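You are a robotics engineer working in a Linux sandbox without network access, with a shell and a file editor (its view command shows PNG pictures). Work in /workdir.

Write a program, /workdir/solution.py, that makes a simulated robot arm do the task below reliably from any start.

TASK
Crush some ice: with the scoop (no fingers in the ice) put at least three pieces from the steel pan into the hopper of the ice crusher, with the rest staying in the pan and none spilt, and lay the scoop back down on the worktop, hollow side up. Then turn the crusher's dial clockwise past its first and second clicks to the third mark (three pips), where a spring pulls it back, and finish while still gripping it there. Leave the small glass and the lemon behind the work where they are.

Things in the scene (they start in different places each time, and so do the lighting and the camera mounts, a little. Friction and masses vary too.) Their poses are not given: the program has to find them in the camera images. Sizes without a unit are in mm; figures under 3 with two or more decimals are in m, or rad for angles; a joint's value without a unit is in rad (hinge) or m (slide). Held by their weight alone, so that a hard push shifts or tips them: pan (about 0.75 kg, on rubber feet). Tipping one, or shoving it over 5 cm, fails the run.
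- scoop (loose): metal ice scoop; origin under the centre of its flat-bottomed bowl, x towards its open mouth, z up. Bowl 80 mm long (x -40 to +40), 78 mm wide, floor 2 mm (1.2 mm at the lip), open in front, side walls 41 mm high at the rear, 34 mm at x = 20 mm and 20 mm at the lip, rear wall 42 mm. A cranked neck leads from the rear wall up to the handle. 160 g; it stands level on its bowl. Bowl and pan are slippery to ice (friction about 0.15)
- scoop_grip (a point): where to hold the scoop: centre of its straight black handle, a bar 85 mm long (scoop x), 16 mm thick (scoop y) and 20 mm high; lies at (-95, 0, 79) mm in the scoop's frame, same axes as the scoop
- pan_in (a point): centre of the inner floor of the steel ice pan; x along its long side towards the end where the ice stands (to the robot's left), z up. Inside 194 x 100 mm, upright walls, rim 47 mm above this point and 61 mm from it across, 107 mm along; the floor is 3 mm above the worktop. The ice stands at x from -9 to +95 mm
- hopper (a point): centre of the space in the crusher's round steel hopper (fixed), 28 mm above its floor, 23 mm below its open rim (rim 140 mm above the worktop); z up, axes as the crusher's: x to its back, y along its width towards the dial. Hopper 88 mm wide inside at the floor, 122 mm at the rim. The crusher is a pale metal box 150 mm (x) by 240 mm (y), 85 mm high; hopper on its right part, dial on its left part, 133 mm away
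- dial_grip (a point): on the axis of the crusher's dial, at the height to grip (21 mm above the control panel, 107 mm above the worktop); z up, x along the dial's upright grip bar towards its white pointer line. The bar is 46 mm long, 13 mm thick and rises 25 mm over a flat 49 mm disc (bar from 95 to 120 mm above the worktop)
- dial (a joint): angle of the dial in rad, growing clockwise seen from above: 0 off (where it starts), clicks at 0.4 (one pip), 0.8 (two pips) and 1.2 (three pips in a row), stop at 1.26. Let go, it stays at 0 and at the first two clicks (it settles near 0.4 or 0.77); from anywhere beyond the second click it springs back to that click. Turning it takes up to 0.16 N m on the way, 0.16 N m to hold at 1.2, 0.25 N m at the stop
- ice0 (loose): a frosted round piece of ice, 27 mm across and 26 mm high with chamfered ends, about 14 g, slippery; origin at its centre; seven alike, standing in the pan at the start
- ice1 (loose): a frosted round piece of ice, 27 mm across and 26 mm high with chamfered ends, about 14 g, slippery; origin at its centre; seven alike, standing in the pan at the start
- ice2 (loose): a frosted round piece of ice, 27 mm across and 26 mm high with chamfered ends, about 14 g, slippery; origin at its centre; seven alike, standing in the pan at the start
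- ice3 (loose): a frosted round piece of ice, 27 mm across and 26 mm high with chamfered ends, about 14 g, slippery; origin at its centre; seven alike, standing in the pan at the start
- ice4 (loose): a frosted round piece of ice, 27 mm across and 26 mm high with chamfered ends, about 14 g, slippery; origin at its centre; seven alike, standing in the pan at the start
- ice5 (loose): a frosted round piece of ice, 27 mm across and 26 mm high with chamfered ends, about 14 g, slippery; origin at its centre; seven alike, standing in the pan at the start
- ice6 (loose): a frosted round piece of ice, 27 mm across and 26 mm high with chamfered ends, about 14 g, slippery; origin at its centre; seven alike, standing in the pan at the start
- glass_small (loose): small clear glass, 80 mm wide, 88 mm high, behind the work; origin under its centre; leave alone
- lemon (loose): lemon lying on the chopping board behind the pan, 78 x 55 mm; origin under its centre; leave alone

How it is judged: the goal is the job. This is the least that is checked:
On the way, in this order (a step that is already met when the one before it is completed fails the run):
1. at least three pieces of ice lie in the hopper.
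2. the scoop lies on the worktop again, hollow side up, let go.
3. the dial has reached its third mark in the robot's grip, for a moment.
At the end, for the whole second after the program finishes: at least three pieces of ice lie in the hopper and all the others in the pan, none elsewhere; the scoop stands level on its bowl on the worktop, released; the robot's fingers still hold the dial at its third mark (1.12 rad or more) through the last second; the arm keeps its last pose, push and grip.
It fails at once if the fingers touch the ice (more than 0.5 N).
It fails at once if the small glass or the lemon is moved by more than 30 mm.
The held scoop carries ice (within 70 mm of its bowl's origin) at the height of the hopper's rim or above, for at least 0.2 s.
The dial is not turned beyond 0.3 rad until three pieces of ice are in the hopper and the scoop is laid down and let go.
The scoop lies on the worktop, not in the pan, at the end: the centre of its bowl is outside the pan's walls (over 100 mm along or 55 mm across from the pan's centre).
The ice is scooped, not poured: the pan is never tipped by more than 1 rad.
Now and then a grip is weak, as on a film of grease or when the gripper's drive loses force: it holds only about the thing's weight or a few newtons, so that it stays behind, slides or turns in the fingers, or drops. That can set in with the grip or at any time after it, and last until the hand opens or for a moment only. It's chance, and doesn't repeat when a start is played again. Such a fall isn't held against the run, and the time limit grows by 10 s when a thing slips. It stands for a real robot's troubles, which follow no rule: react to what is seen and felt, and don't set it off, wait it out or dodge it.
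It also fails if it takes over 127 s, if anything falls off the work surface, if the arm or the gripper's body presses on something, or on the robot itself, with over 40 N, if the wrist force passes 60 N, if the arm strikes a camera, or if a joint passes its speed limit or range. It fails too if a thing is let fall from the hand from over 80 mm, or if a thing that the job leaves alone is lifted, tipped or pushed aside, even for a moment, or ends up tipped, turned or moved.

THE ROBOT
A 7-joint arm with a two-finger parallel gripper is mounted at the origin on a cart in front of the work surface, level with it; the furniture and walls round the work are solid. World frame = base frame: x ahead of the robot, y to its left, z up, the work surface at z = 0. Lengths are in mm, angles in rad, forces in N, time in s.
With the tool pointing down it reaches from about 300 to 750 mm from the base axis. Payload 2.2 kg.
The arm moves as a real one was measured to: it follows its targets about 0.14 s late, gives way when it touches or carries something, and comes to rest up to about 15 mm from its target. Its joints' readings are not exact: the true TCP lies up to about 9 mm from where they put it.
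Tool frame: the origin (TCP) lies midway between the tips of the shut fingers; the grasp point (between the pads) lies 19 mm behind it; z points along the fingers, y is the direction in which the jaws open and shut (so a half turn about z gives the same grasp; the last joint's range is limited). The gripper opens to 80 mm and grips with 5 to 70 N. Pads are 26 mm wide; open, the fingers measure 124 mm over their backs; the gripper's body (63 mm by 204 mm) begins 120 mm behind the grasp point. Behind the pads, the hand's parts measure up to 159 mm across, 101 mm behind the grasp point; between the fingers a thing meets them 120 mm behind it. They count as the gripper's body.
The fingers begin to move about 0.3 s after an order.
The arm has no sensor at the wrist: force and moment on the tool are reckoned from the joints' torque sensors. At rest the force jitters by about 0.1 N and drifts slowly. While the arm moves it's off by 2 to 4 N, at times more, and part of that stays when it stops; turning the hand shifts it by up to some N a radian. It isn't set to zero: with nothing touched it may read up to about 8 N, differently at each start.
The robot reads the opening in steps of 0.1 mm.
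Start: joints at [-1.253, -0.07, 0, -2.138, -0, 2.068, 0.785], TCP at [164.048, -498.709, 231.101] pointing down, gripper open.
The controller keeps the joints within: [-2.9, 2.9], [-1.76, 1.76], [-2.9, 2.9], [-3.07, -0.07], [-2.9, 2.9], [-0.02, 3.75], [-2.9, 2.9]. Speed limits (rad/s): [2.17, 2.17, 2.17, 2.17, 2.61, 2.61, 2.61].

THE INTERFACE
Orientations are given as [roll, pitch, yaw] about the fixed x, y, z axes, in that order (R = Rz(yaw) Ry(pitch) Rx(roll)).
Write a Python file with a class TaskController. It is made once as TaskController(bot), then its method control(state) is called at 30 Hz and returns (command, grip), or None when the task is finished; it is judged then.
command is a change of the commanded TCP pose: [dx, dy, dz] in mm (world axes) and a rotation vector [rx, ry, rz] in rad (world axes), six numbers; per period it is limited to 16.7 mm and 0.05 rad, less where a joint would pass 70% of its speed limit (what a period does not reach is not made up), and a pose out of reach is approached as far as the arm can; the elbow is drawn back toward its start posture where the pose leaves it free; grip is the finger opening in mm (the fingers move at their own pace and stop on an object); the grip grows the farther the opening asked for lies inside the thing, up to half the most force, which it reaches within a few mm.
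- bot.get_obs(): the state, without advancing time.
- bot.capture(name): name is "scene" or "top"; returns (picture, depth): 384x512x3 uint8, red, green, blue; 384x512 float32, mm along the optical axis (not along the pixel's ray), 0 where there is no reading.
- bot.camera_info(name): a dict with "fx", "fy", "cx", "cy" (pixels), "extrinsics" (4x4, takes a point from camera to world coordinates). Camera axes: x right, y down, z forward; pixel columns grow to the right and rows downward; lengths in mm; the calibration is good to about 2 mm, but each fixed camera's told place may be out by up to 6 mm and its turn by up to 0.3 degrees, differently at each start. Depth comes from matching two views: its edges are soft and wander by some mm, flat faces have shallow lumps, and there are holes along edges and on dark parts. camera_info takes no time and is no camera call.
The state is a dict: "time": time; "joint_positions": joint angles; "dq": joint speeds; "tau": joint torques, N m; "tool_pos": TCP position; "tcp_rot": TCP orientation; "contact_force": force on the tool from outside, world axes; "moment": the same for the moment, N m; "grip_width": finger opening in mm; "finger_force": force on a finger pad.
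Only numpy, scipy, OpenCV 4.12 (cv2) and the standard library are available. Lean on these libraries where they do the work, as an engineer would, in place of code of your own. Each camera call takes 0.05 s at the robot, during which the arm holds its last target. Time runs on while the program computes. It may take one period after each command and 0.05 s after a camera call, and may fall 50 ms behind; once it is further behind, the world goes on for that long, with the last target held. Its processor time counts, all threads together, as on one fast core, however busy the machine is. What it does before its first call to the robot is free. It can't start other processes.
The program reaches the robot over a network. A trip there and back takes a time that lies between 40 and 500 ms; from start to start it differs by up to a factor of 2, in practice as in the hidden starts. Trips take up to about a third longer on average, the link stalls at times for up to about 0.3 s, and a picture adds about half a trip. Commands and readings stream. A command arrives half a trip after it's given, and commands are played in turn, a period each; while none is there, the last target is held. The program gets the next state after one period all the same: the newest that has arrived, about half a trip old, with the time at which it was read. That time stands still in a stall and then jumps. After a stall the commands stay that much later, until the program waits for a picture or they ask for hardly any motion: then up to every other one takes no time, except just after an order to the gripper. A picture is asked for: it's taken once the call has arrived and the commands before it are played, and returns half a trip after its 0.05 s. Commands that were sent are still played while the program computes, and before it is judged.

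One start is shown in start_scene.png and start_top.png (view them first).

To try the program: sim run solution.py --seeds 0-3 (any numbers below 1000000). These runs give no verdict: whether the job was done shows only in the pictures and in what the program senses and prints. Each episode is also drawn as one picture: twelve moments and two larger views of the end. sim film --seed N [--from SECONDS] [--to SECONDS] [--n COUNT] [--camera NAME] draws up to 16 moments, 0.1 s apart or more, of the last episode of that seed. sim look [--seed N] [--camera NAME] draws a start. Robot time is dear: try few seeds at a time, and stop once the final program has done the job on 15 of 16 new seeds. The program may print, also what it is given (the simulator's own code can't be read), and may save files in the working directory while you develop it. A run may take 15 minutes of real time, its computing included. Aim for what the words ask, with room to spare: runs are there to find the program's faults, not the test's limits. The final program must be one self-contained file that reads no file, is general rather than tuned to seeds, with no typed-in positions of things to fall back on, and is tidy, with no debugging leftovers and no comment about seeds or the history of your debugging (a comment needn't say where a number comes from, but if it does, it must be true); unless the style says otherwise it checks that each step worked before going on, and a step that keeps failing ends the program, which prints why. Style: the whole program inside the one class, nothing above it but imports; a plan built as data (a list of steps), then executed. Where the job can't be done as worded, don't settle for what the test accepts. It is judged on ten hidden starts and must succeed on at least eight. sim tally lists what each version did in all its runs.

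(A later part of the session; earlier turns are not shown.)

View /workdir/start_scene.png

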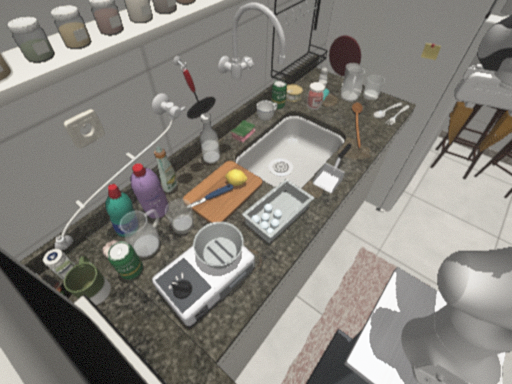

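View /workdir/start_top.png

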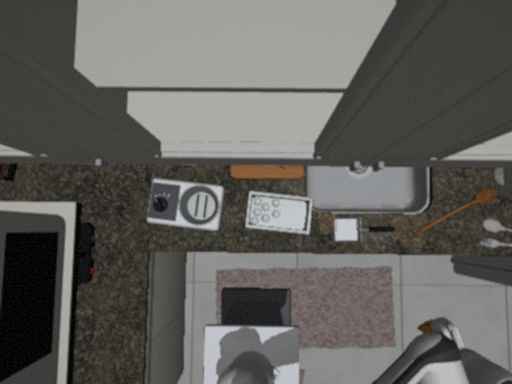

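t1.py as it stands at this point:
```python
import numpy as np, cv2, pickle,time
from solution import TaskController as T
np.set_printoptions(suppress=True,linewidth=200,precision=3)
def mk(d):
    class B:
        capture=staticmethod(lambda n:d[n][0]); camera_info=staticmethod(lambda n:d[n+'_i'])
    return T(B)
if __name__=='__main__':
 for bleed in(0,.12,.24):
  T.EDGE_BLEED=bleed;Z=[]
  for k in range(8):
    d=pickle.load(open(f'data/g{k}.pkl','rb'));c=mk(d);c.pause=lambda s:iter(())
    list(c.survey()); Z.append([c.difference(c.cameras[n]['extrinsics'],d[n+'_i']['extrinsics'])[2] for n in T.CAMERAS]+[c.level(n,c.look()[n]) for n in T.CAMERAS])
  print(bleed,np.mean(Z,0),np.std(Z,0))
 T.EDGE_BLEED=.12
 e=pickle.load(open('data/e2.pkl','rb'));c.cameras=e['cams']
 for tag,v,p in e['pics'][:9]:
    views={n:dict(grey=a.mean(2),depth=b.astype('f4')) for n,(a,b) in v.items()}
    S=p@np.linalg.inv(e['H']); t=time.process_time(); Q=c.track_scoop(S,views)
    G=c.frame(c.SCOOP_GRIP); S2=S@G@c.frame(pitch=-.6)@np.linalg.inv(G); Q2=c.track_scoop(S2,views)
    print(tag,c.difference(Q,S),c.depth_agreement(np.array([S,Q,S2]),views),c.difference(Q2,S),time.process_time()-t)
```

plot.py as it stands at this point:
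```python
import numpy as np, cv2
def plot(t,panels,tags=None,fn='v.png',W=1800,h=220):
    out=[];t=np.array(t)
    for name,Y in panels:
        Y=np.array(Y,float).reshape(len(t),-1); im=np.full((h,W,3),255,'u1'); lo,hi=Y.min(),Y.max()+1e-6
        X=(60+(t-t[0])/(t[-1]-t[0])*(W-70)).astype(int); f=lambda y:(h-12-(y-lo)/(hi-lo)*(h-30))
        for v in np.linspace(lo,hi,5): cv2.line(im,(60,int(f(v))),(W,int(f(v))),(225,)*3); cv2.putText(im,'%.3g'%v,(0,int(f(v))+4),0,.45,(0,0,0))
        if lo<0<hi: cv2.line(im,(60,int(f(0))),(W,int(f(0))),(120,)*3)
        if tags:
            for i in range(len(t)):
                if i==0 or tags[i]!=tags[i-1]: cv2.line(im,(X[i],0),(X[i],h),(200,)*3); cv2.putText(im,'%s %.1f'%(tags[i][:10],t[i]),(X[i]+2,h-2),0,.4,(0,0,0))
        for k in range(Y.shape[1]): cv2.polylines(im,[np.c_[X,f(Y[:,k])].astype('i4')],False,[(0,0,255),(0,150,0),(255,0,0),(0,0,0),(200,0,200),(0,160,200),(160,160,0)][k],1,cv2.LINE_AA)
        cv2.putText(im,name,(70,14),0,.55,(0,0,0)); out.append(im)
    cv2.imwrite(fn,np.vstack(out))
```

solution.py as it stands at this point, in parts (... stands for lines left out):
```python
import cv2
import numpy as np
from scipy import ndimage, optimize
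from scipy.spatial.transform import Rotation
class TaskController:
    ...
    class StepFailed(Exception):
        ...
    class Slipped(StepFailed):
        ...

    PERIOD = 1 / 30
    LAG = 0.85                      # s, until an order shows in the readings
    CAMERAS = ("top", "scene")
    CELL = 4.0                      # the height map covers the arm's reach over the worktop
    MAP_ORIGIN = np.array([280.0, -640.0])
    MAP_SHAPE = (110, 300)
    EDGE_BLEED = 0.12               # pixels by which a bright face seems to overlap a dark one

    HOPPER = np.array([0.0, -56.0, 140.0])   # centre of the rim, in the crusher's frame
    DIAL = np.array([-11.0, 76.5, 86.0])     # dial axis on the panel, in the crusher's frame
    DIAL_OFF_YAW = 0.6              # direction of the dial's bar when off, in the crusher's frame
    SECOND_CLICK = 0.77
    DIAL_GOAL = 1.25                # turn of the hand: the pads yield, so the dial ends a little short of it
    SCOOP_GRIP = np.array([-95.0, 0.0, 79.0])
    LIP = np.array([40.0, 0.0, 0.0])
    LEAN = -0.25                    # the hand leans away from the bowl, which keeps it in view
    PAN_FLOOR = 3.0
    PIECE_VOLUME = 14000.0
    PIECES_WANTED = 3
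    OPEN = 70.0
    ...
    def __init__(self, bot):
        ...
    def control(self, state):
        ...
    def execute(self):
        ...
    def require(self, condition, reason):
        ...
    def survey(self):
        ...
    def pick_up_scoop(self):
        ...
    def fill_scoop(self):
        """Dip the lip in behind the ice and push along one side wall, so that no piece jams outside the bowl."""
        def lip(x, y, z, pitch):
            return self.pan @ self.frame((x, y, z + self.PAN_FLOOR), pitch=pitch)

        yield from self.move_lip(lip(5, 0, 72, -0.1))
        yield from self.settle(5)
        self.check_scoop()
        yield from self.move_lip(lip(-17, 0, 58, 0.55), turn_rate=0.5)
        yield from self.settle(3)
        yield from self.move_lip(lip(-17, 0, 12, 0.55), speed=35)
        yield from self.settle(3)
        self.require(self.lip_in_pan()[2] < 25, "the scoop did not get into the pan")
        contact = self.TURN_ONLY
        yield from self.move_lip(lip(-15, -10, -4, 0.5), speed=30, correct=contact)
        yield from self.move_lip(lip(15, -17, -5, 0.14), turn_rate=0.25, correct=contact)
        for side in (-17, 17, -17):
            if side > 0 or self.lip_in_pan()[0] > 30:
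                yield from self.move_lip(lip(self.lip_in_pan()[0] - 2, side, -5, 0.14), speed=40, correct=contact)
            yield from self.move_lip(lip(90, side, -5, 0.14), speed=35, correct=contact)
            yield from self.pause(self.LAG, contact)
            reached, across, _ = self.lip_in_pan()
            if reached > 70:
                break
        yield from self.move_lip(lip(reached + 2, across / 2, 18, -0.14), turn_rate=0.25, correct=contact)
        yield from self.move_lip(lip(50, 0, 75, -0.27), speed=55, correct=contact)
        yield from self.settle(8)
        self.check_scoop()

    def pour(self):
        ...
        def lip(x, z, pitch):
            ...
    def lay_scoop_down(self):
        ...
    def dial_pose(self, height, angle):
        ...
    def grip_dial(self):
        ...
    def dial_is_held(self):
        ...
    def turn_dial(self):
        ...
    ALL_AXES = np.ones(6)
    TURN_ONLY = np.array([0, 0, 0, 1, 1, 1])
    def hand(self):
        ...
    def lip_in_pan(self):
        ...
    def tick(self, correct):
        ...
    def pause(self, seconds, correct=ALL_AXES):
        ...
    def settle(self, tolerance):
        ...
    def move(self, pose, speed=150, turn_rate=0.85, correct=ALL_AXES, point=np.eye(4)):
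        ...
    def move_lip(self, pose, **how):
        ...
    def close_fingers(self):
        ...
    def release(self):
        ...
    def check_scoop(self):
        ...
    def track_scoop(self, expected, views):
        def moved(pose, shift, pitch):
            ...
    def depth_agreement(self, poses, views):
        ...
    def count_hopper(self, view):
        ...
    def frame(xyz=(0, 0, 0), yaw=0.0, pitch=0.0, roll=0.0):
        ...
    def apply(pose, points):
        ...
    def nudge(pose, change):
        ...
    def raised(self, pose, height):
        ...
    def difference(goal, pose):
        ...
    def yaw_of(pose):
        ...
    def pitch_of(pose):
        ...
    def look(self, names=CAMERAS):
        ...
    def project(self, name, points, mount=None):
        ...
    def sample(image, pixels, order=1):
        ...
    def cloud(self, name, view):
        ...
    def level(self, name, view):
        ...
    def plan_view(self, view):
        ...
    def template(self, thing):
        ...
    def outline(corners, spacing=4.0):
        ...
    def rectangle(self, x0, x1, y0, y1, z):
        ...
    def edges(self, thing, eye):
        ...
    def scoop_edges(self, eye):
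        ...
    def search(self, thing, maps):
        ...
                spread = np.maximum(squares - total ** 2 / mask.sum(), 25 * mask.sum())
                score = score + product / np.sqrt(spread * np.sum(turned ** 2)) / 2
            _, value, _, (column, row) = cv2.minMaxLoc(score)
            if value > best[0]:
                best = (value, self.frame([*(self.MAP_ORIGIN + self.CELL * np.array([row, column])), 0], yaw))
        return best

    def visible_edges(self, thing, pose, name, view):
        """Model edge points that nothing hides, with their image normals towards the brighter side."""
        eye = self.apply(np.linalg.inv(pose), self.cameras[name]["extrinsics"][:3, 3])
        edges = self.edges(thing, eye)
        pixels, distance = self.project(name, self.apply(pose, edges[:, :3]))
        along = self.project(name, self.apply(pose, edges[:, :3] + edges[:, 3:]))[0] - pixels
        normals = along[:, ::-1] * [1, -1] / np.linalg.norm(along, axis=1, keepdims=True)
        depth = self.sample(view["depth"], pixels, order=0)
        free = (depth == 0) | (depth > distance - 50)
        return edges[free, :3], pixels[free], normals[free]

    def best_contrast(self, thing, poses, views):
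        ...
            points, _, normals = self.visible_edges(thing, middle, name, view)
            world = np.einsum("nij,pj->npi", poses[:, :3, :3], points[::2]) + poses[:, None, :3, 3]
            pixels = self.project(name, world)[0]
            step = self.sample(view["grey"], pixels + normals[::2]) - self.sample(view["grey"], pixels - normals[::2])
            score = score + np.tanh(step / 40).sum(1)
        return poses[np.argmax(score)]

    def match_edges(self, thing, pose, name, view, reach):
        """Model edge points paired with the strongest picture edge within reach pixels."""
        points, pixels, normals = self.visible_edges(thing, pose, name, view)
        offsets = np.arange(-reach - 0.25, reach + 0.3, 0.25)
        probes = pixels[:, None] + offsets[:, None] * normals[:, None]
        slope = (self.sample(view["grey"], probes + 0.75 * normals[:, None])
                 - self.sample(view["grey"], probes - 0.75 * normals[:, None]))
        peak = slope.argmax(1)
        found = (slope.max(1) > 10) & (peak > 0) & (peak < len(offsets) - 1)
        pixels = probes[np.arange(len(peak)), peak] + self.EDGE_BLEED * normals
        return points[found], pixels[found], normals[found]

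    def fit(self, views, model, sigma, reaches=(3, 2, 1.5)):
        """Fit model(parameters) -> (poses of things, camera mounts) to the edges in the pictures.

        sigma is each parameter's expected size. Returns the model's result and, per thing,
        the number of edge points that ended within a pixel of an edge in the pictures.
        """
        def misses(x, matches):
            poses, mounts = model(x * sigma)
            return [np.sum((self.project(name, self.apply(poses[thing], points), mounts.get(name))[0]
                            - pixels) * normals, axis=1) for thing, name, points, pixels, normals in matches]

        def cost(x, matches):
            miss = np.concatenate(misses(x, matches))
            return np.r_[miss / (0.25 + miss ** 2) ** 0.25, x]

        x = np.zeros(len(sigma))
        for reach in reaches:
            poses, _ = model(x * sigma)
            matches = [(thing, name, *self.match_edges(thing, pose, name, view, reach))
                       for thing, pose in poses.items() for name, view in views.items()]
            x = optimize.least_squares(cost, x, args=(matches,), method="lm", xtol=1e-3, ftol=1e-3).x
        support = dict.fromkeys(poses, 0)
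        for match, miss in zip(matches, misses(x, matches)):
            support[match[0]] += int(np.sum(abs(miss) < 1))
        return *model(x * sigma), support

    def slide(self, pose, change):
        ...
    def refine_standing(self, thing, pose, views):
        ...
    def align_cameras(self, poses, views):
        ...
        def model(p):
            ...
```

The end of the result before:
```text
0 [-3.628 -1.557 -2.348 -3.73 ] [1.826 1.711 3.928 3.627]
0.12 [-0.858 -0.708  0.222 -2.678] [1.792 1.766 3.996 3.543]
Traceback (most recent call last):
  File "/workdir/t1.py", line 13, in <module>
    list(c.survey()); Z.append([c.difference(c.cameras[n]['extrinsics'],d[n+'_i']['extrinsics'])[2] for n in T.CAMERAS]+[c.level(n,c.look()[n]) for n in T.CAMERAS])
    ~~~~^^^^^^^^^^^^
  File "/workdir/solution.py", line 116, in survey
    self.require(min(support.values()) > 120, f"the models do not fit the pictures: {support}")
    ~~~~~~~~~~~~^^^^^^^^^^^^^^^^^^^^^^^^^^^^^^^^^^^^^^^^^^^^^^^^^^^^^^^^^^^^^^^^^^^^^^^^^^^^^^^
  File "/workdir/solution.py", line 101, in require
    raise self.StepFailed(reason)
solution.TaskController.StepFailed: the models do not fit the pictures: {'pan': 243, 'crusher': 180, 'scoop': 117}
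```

```bash
cd /workdir; cat > t2.py <<'E'
from t1 import *
from scipy import optimize
o=optimize.least_squares
def w(*a,**k):
    r=o(*a,**k)
    if len(r.x)>10: print('  ',r.nfev,r.status,round(r.cost,1),len(r.fun),end=';')
    return r
optimize.least_squares=w
for bleed in (.12,.24):
  T.EDGE_BLEED=bleed
  for k in range(8):
    d=pickle.load(open(f'data/g{k}.pkl','rb'));c=mk(d);c.pause=lambda s:iter(())
    try: list(c.survey());print()
    except Exception as e: print(e)
E
OMP_NUM_THREADS=1 python3 t2.py
```

```text
   6 2 84.4 834;   3 2 75.6 842;   3 2 54.1 797;   3 2 33.4 630;
   6 2 65.8 854;   3 2 57.9 854;   2 2 57.7 854;   2 2 56.9 852;
   7 2 122.5 814;   3 2 115.4 829;   3 2 71.7 758;   4 2 46.4 581;
   6 2 132.5 829;   4 2 116.7 819;   4 2 80.8 753;   3 2 67.4 669;
   6 2 85.4 827;   3 2 59.7 829;   3 2 46.1 808;   3 2 44.6 801;
   5 2 81.9 866;   3 2 84.5 866;   3 2 78.2 863;   4 2 69.8 842;
   6 2 69.7 847;   3 2 60.2 848;   3 2 57.2 849;   3 2 50.5 815;
   7 2 71.1 837;   3 2 52.9 836;   3 2 45.4 828;   4 2 36.1 772;
   7 2 89.8 834;   3 2 87.8 847;   3 2 74.3 828;   4 2 41.9 716;
   6 2 74.8 854;   3 2 69.9 854;   2 2 67.4 854;   3 2 67.0 847;
   7 2 133.5 816;   3 2 114.0 814;   4 2 83.9 703;   4 2 53.9 552;
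   6 2 145.3 828;   4 2 124.8 803;   3 2 89.8 718;   4 2 75.4 601;the models do not fit the pictures: {'pan': 243, 'crusher': 180, 'scoop': 117}
   6 2 92.0 826;   3 2 74.6 830;   3 2 55.6 806;   3 2 51.3 798;
   5 2 92.9 867;   3 2 96.2 867;   3 2 83.4 859;   3 2 81.5 847;
   5 2 77.6 845;   3 2 70.8 855;   3 2 65.2 848;   2 2 64.7 847;
   7 2 78.1 837;   3 2 55.6 837;   3 2 49.8 826;   3 2 46.2 799;
```

```bash
cd /workdir; python3 - <<'E'
s=open('solution.py').read()
def R(a,b):
    global s
    assert s.count(a)==1,a
    s=s.replace(a,b)
R('''    def visible_edges(self, thing, pose, name, view):''','''    def visible_edges(self, thing, pose, name, view, mount=None):''')
R('''pixels, distance = self.project(name, self.apply(pose, edges[:, :3]))''','''pixels, distance = self.project(name, self.apply(pose, edges[:, :3]), mount)''')
R('''edges[:, :3] + edges[:, 3:]))[0]''','''edges[:, :3] + edges[:, 3:]), mount)[0]''')
R('''name, view, reach):''','''name, view, mount, reach):''')
R('''points, pixels, normals = self.visible_edges(thing, pose, name, view)''','''points, pixels, normals = self.visible_edges(thing, pose, name, view, mount)''')
R('''poses, _ = model(x * sigma)''','''poses, mounts = model(x * sigma)''')
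R('''name, view, reach))''','''name, view, mounts.get(name), reach))''')
R("EDGE_BLEED = 0.12 ","EDGE_BLEED = 0.15 ")
open('solution.py','w').write(s)
E
sed -i 's/(0,.12,.24)/(0.1,.15,.2)/; s/BLEED=.12/BLEED=.15/' t1.py; OMP_NUM_THREADS=1 python3 t1.py
```

```text
0.1 [-1.757 -1.005 -0.639 -3.016] [2.235 2.038 3.862 3.532]
0.15 [-0.44  -0.468  0.582 -2.384] [2.225 2.053 3.894 3.59 ]
0.2 [ 1.019  0.133  1.936 -1.694] [2.262 2.125 3.88  3.619]
close [ 0.417 -0.414 -0.447  0.007 -0.001  0.   ] [ 1.658  1.656 -1.929] [ 0.446  1.478  2.259  0.005 -0.001  0.   ] 0.17302663099999904
lift [ 0.882 -1.758 -2.737  0.005 -0.001  0.   ] [ 1.314  1.285 -1.833] [ 0.882 -1.758 -2.737  0.005 -0.001  0.   ] 0.17189405799999946
pan [ 2.997 -6.362 -1.955  0.001 -0.    -0.   ] [ 0.748  0.56  -0.929] [ 2.997 -6.362 -1.955  0.001 -0.    -0.   ] 0.15806241000000654
flat [-6.329 -2.796  3.14   0.001 -0.     0.   ] [ 0.745  0.689 -1.525] [14.911 33.858 -1.158  0.055 -0.002  0.   ] 0.14732583499999663
push [-2.426 -1.284  5.499 -0.003  0.    -0.   ] [ 0.828  0.827 -1.667] [-2.405  0.359  9.316  0.048 -0.001  0.   ] 0.14884407200000283
raise [ 0.823 -5.214 -5.652 -0.099  0.004  0.001] [ 0.685  1.55  -1.857] [ 0.823 -5.214 -5.652 -0.099  0.004  0.001] 0.1627535009999974
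hop [ -3.484 -10.689 -12.791  -0.086   0.016   0.   ] [ 0.296  1.453 -1.881] [ -3.484 -10.689 -12.791  -0.086   0.016   0.   ] 0.18434097700000507
pour [ -4.819 -13.803  -1.232  -0.095   0.018  -0.   ] [ 0.241  0.689 -0.905] [ -4.819 -13.803  -1.232  -0.095   0.018  -0.   ] 0.16242444599999573
back [  3.468  -7.343 -12.372  -0.093   0.02   -0.001] [ 0.832  0.919 -1.81 ] [  3.468  -7.343 -12.372  -0.093   0.02   -0.001] 0.1769669190000016
```

```bash
cd /workdir; python3 - <<'E'
s=open('solution.py').read()
a='''        yield from self.move_lip(lip(reached + 2, across / 2, 18, -0.14), turn_rate=0.25, correct=contact)
'''
assert a in s
s=s.replace(a,'''        yield from self.move_lip(lip(reached + 2, across, -3, 0.14), speed=40, correct=contact)
        yield from self.move_lip(lip(reached, across / 2, 20, -0.14), turn_rate=0.25, correct=contact)
''')
open('solution.py','w').write(s)
E
cat > dev_tail.py <<'E'

Base = TaskController
class TaskController(Base):
    def __init__(s, bot):
        super().__init__(bot); np.set_printoptions(suppress=True,linewidth=200,precision=2)
        s.log=[]; s.pics=[]; s.tag=''; s.key='%d'%(abs(s.cameras['top']['extrinsics'][0,3])*1000)
        s.plan=[(p[0],s.wrap(p[0],p[1]))+tuple(p[2:]) for p in s.plan]
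    def wrap(s,n,f):
        def g():
            s.tag=n; print('[%s %.1f]'%(n,s.state['time'])); yield from f()
        return g
    def look(s,*a):
        names=a[0] if a else s.CAMERAS; raw={n:s.bot.capture(n) for n in names}
        s.pics.append(dict(tag=s.tag,t=s.state['time'],raw={n:(p,d.astype('f2')) for n,(p,d) in raw.items()},hand=s.hand()))
        return {n:{'grey':p.mean(2,dtype=np.float32),'depth':d} for n,(p,d) in raw.items()}
    def track_scoop(s,e,v):
        r=super().track_scoop(e,v); s.pics[-1].update(exp=e,seen=r)
        q=r[0] if isinstance(r,tuple) else r; s.pics[-1]['seen']=q
        d=np.linalg.inv(e)@q; print('   track %.1f'%s.state['time'],d[:3,3].round(1),'pitch %.3f'%s.pitch_of(d),'agree',s.depth_agreement(np.array([e,q]),v), r[1:] if isinstance(r,tuple) else ''); return r
    def count_hopper(s,v):
        V=s.PIECE_VOLUME; s.PIECE_VOLUME=V/100
        try: print('   count',super().count_hopper(v)/100)
        finally: s.PIECE_VOLUME=V
        return super().count_hopper(v)
    def lip_in_pan(s):
        r=super().lip_in_pan(); print('   lip %.1f'%s.state['time'],r.round(1)); return r
    def dial_is_held(s):
        print('   dial z %.1f w %.1f f %.0f ang %.3f'%(s.hand()[2,3],s.state['grip_width'],s.state['finger_force'],s.yaw_of(s.crusher)+.6-s.yaw_of(s.hand()))); return super().dial_is_held()
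    def control(s,st):
        try: r=super().control(st)
        except Exception:
            import traceback; traceback.print_exc(); r=None
        s.log.append((s.tag,st,s.goal,s.offset.copy(),getattr(s,'in_hand',None),s.opening))
        if r is None or (st['time']>124 and s.key):
            import pickle; print('key',s.key)
            pickle.dump(dict(log=s.log,pics=s.pics,cams=s.cameras,pan=s.pan,crusher=s.crusher,rest=s.rest),open('/workdir/data/r%s.pkl'%s.key,'wb')); s.key=''
        return r
E
cat > run.sh <<'E'
cat solution.py dev_tail.py $2 > dev.py; sim run dev.py --seeds $1
E
sh run.sh 0-2
```

```text
seed 0: ran (54.3 s, 1.47 s of it while the program computed)
  peaks (forces smoothed over 0.04 s; joint_speed as a share of its limit): {'wrist_N': 4.12, 'joint_speed': 0.46}
  printed:
    [survey 0.0]
    [pick up scoop 0.1]
       track 12.5 [-1.9  2.6 -1.1] pitch 0.057 agree [1.34 1.57] 
    [fill scoop 12.5]
       track 15.5 [-13.5  -0.  -18.9] pitch 0.188 agree [-1.68  1.69] 
    15.5 s: 'fill scoop' failed: the scoop turned by 0.19 rad in the fingers
    [pick up scoop 15.5]
       track 26.5 [ -6.7   3.3 -11.2] pitch 0.154 agree [-0.57  1.69] 
    26.5 s: 'pick up scoop' failed: the scoop turned by 0.15 rad in the fingers
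    [pick up scoop 26.5]
       track 35.3 [ -8.5   1.7 -13.2] pitch 0.152 agree [-0.61  1.75] 
    35.3 s: 'pick up scoop' failed: the scoop turned by 0.15 rad in the fingers
    [pick up scoop 35.3]
       track 44.1 [ -8.1   2.1 -11.6] pitch 0.158 agree [-0.7   1.67] 
    44.1 s: 'pick up scoop' failed: the scoop turned by 0.16 rad in the fingers
    [pick up scoop 44.1]
       track 52.7 [ -8.5   1.9 -11.7] pitch 0.156 agree [-0.59  1.75] 
    52.7 s: 'pick up scoop' failed: the scoop turned by 0.16 rad in the fingers
    Giving up: 'pick up scoop' failed 4 times.
    key 503843
seed 1: ran (109.85 s, 1.44 s of it while the program computed)
  peaks (forces smoothed over 0.04 s; joint_speed as a share of its limit): {'wrist_N': 8.29, 'joint_speed': 0.47}
  printed:
    [survey 0.0]
    [pick up scoop 0.0]
       track 12.7 [-1.3 -0.9 -3. ] pitch -0.005 agree [1.4  1.36] 
    [fill scoop 12.7]
       track 15.9 [-1.2  5.6  2.1] pitch 0.006 agree [1.5  1.63] 
       lip 22.4 [-17.2   2.3  16.4]
       lip 24.5 [ 1.1 -7.6 -0.4]
       lip 27.4 [ 64.6 -27.2  -2.3]
       lip 27.4 [ 64.6 -27.2  -2.3]
       lip 30.2 [67.9 -3.6  2.4]
       lip 30.2 [67.9 -3.6  2.4]
       lip 30.2 [67.9 -3.6  2.4]
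       lip 32.8 [ 70.  -24.    2.6]
       track 37.5 [-2.  -5.1 -2. ] pitch 0.006 agree [1.38 1.4 ] 
    [pour 37.5]
       track 42.9 [-1.3  4.3  0.8] pitch -0.003 agree [1.5  1.61] 
       track 51.9 [ 6.1 -0.3  3. ] pitch 0.007 agree [1.67 1.33] 
       count -0.21
    51.9 s: 'pour' failed: only 0 pieces are in the hopper
    [fill scoop 51.9]
       track 55.2 [-1.1  0.9  0.7] pitch 0.007 agree [1.43 1.36] 
       lip 61.8 [-17.4   3.3  17. ]
       lip 63.7 [  9.  -11.  -14.8]
       lip 66.8 [ 92.4 -25.3 -13.5]
       track 72.7 [18.  -5.3 25.8] pitch -0.207 agree [-0.39  1.07] 
    72.7 s: 'fill scoop' failed: the scoop turned by -0.21 rad in the fingers
    [pick up scoop 72.7]
       track 81.2 [19.7 -2.7 28. ] pitch -0.217 agree [-0.23  1.28] 
    81.2 s: 'pick up scoop' failed: the scoop turned by -0.22 rad in the fingers
    [pick up scoop 81.2]
       track 91.3 [20.4  1.7 27.2] pitch -0.213 agree [-0.21  1.2 ] 
    91.3 s: 'pick up scoop' failed: the scoop turned by -0.21 rad in the fingers
    [pick up scoop 91.3]
       track 100.2 [20.9  2.  26.4] pitch -0.212 agree [-0.25  1.21] 
    100.2 s: 'pick up scoop' failed: the scoop turned by -0.21 rad in the fingers
    [pick up scoop 100.2]
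       track 108.2 [21.2  1.4 27.5] pitch -0.216 agree [-0.19  1.26] 
    108.2 s: 'pick up scoop' failed: the scoop turned by -0.22 rad in the fingers
    Giving up: 'pick up scoop' failed 4 times.
    key 503619
seed 2: ran (109.8 s, 1.8 s of it while the program computed)
  peaks (forces smoothed over 0.04 s; joint_speed as a share of its limit): {'wrist_N': 7.68, 'joint_speed': 0.46}
  printed:
    [survey 0.0]
    [pick up scoop 0.1]
       track 13.6 [-0.8  0.7  0.1] pitch 0.012 agree [1.54 1.56] 
    [fill scoop 13.6]
       track 16.7 [-2.4 -0.5 -2.7] pitch -0.000 agree [1.35 1.49] 
       lip 23.6 [-17.7   2.4  16.1]
       lip 25.7 [  1.  -14.1  -1.4]
       lip 28.6 [ 69.3 -29.2  -3.2]
       lip 28.6 [ 69.3 -29.2  -3.2]
       lip 31.1 [81.7 -6.3 -2.7]
       track 36.2 [-0.4  0.6  1.7] pitch 0.010 agree [1.33 1.27] 
    [pour 36.2]
       track 41.6 [-1.6  2.7 -4.9] pitch -0.006 agree [1.41 1.37] 
       track 50.6 [ 3.3 -2.2  4.6] pitch 0.004 agree [1.32 1.36] 
       count 2.01
    50.6 s: 'pour' failed: only 2 pieces are in the hopper
    [fill scoop 50.6]
       track 53.7 [-2.3  0.4 -2.1] pitch -0.002 agree [1.32 1.5 ] 
       lip 60.5 [-18.5   3.5  16.5]
       lip 62.6 [  8.9 -11.5 -14.2]
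       lip 65.6 [ 94.  -28.9 -14.4]
       track 71.7 [-36.8  -7.2 -44.6] pitch 0.548 agree [-0.36  0.27] 
    71.7 s: 'fill scoop' failed: the scoop turned by 0.55 rad in the fingers
    [pick up scoop 71.7]
       track 82.5 [22.5 -0.7 30.3] pitch -0.221 agree [-0.18  1.19] 
    82.5 s: 'pick up scoop' failed: the scoop turned by -0.22 rad in the fingers
    [pick up scoop 82.5]
       track 91.3 [23.4  0.  29.9] pitch -0.220 agree [-0.17  1.31] 
    91.3 s: 'pick up scoop' failed: the scoop turned by -0.22 rad in the fingers
    [pick up scoop 91.3]
       track 100.2 [23.3 -0.7 29.9] pitch -0.221 agree [-0.1   1.17] 
    100.2 s: 'pick up scoop' failed: the scoop turned by -0.22 rad in the fingers
    [pick up scoop 100.2]
       track 108.2 [23.  -1.6 28.3] pitch -0.214 agree [-0.14  1.13] 
    108.2 s: 'pick up scoop' failed: the scoop turned by -0.21 rad in the fingers
    Giving up: 'pick up scoop' failed 4 times.
    key 489891
seed 0 drawn, picture: /workdir/pics/film_13_0.png
seed 1 drawn, picture: /workdir/pics/film_13_1.png
seed 2 drawn, picture: /workdir/pics/film_13_2.png
3 run
```

```bash
cd /workdir; cat > an.py <<'E'
import pickle,numpy as np,cv2,sys
from plot import plot
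from solution import TaskController as T
c=T.__new__(T);d=pickle.load(open('data/r%s.pkl'%sys.argv[1],'rb'));c.cameras=d['cams'];t0,t1=map(float,sys.argv[2:4])
def hand(s): c.state=s; return c.hand()
A=[l for l in d['log'] if t0<l[1]['time']<t1 and l[4] is not None]
t=[l[1]['time'] for l in A]; Pi=np.linalg.inv(d['pan'])
lip=[Pi@hand(l[1])@l[4]@c.frame((40,0,0)) for l in A]; gl=[Pi@l[2]@l[4]@c.frame((40,0,0)) for l in A]
F=np.array([l[1]['contact_force'] for l in A]); O=np.array([l[3] for l in A])
two=lambda f,lo=-1e9,hi=1e9:np.clip([[f(a),f(b)] for a,b in zip(gl,lip)],lo,hi)
plot(t,[('lipx',two(lambda p:p[0,3],-40,110)),('lipy',two(lambda p:p[1,3],-35,35)),('lipz',two(lambda p:p[2,3]-3,-20,70)),('pitch',two(c.pitch_of)),('yaw,roll',[[c.yaw_of(p),p[2,1]] for p in lip]),('off',O[:,:3]),('offr',O[:,3:]),('F',F-F[0]),('grip',[[min(l[1]['grip_width'],20),l[1]['finger_force']] for l in A])],[l[0] for l in A],h=170)
R=[]
for p in d['pics'][1:13]:
    S=p.get('seen',d['rest']); r=[]
    for n in c.CAMERAS:
        u,w=c.project(n,S[:3,3])[0].astype(int); a,b=p['raw'][n]
        im=cv2.resize(a[w-40:w+40,u-45:u+45,::-1],None,fx=4,fy=4,interpolation=cv2.INTER_CUBIC)
        for th,X,col in(('scoop',S,(0,0,255)),('pan',d['pan'],(0,255,0))):
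          for q in c.visible_edges(th,X,n,dict(depth=b.astype('f4')))[1][::2]: cv2.circle(im,(int((q[0]-u+45.5)*4),int((q[1]-w+40.5)*4)),1,col,-1)
        cv2.putText(im,'%s %.1f'%(p['tag'],p['t']),(4,14),0,.5,(0,255,255)); r.append(im)
    R.append(np.vstack(r))
R+=[R[0]*0]*(-len(R)%6)
cv2.imwrite('v2.png',np.vstack([np.hstack(R[i:i+6]) for i in range(0,len(R),6)]))
E
python3 an.py 503619 15 38
```

View /workdir/v.png

View /workdir/v2.png

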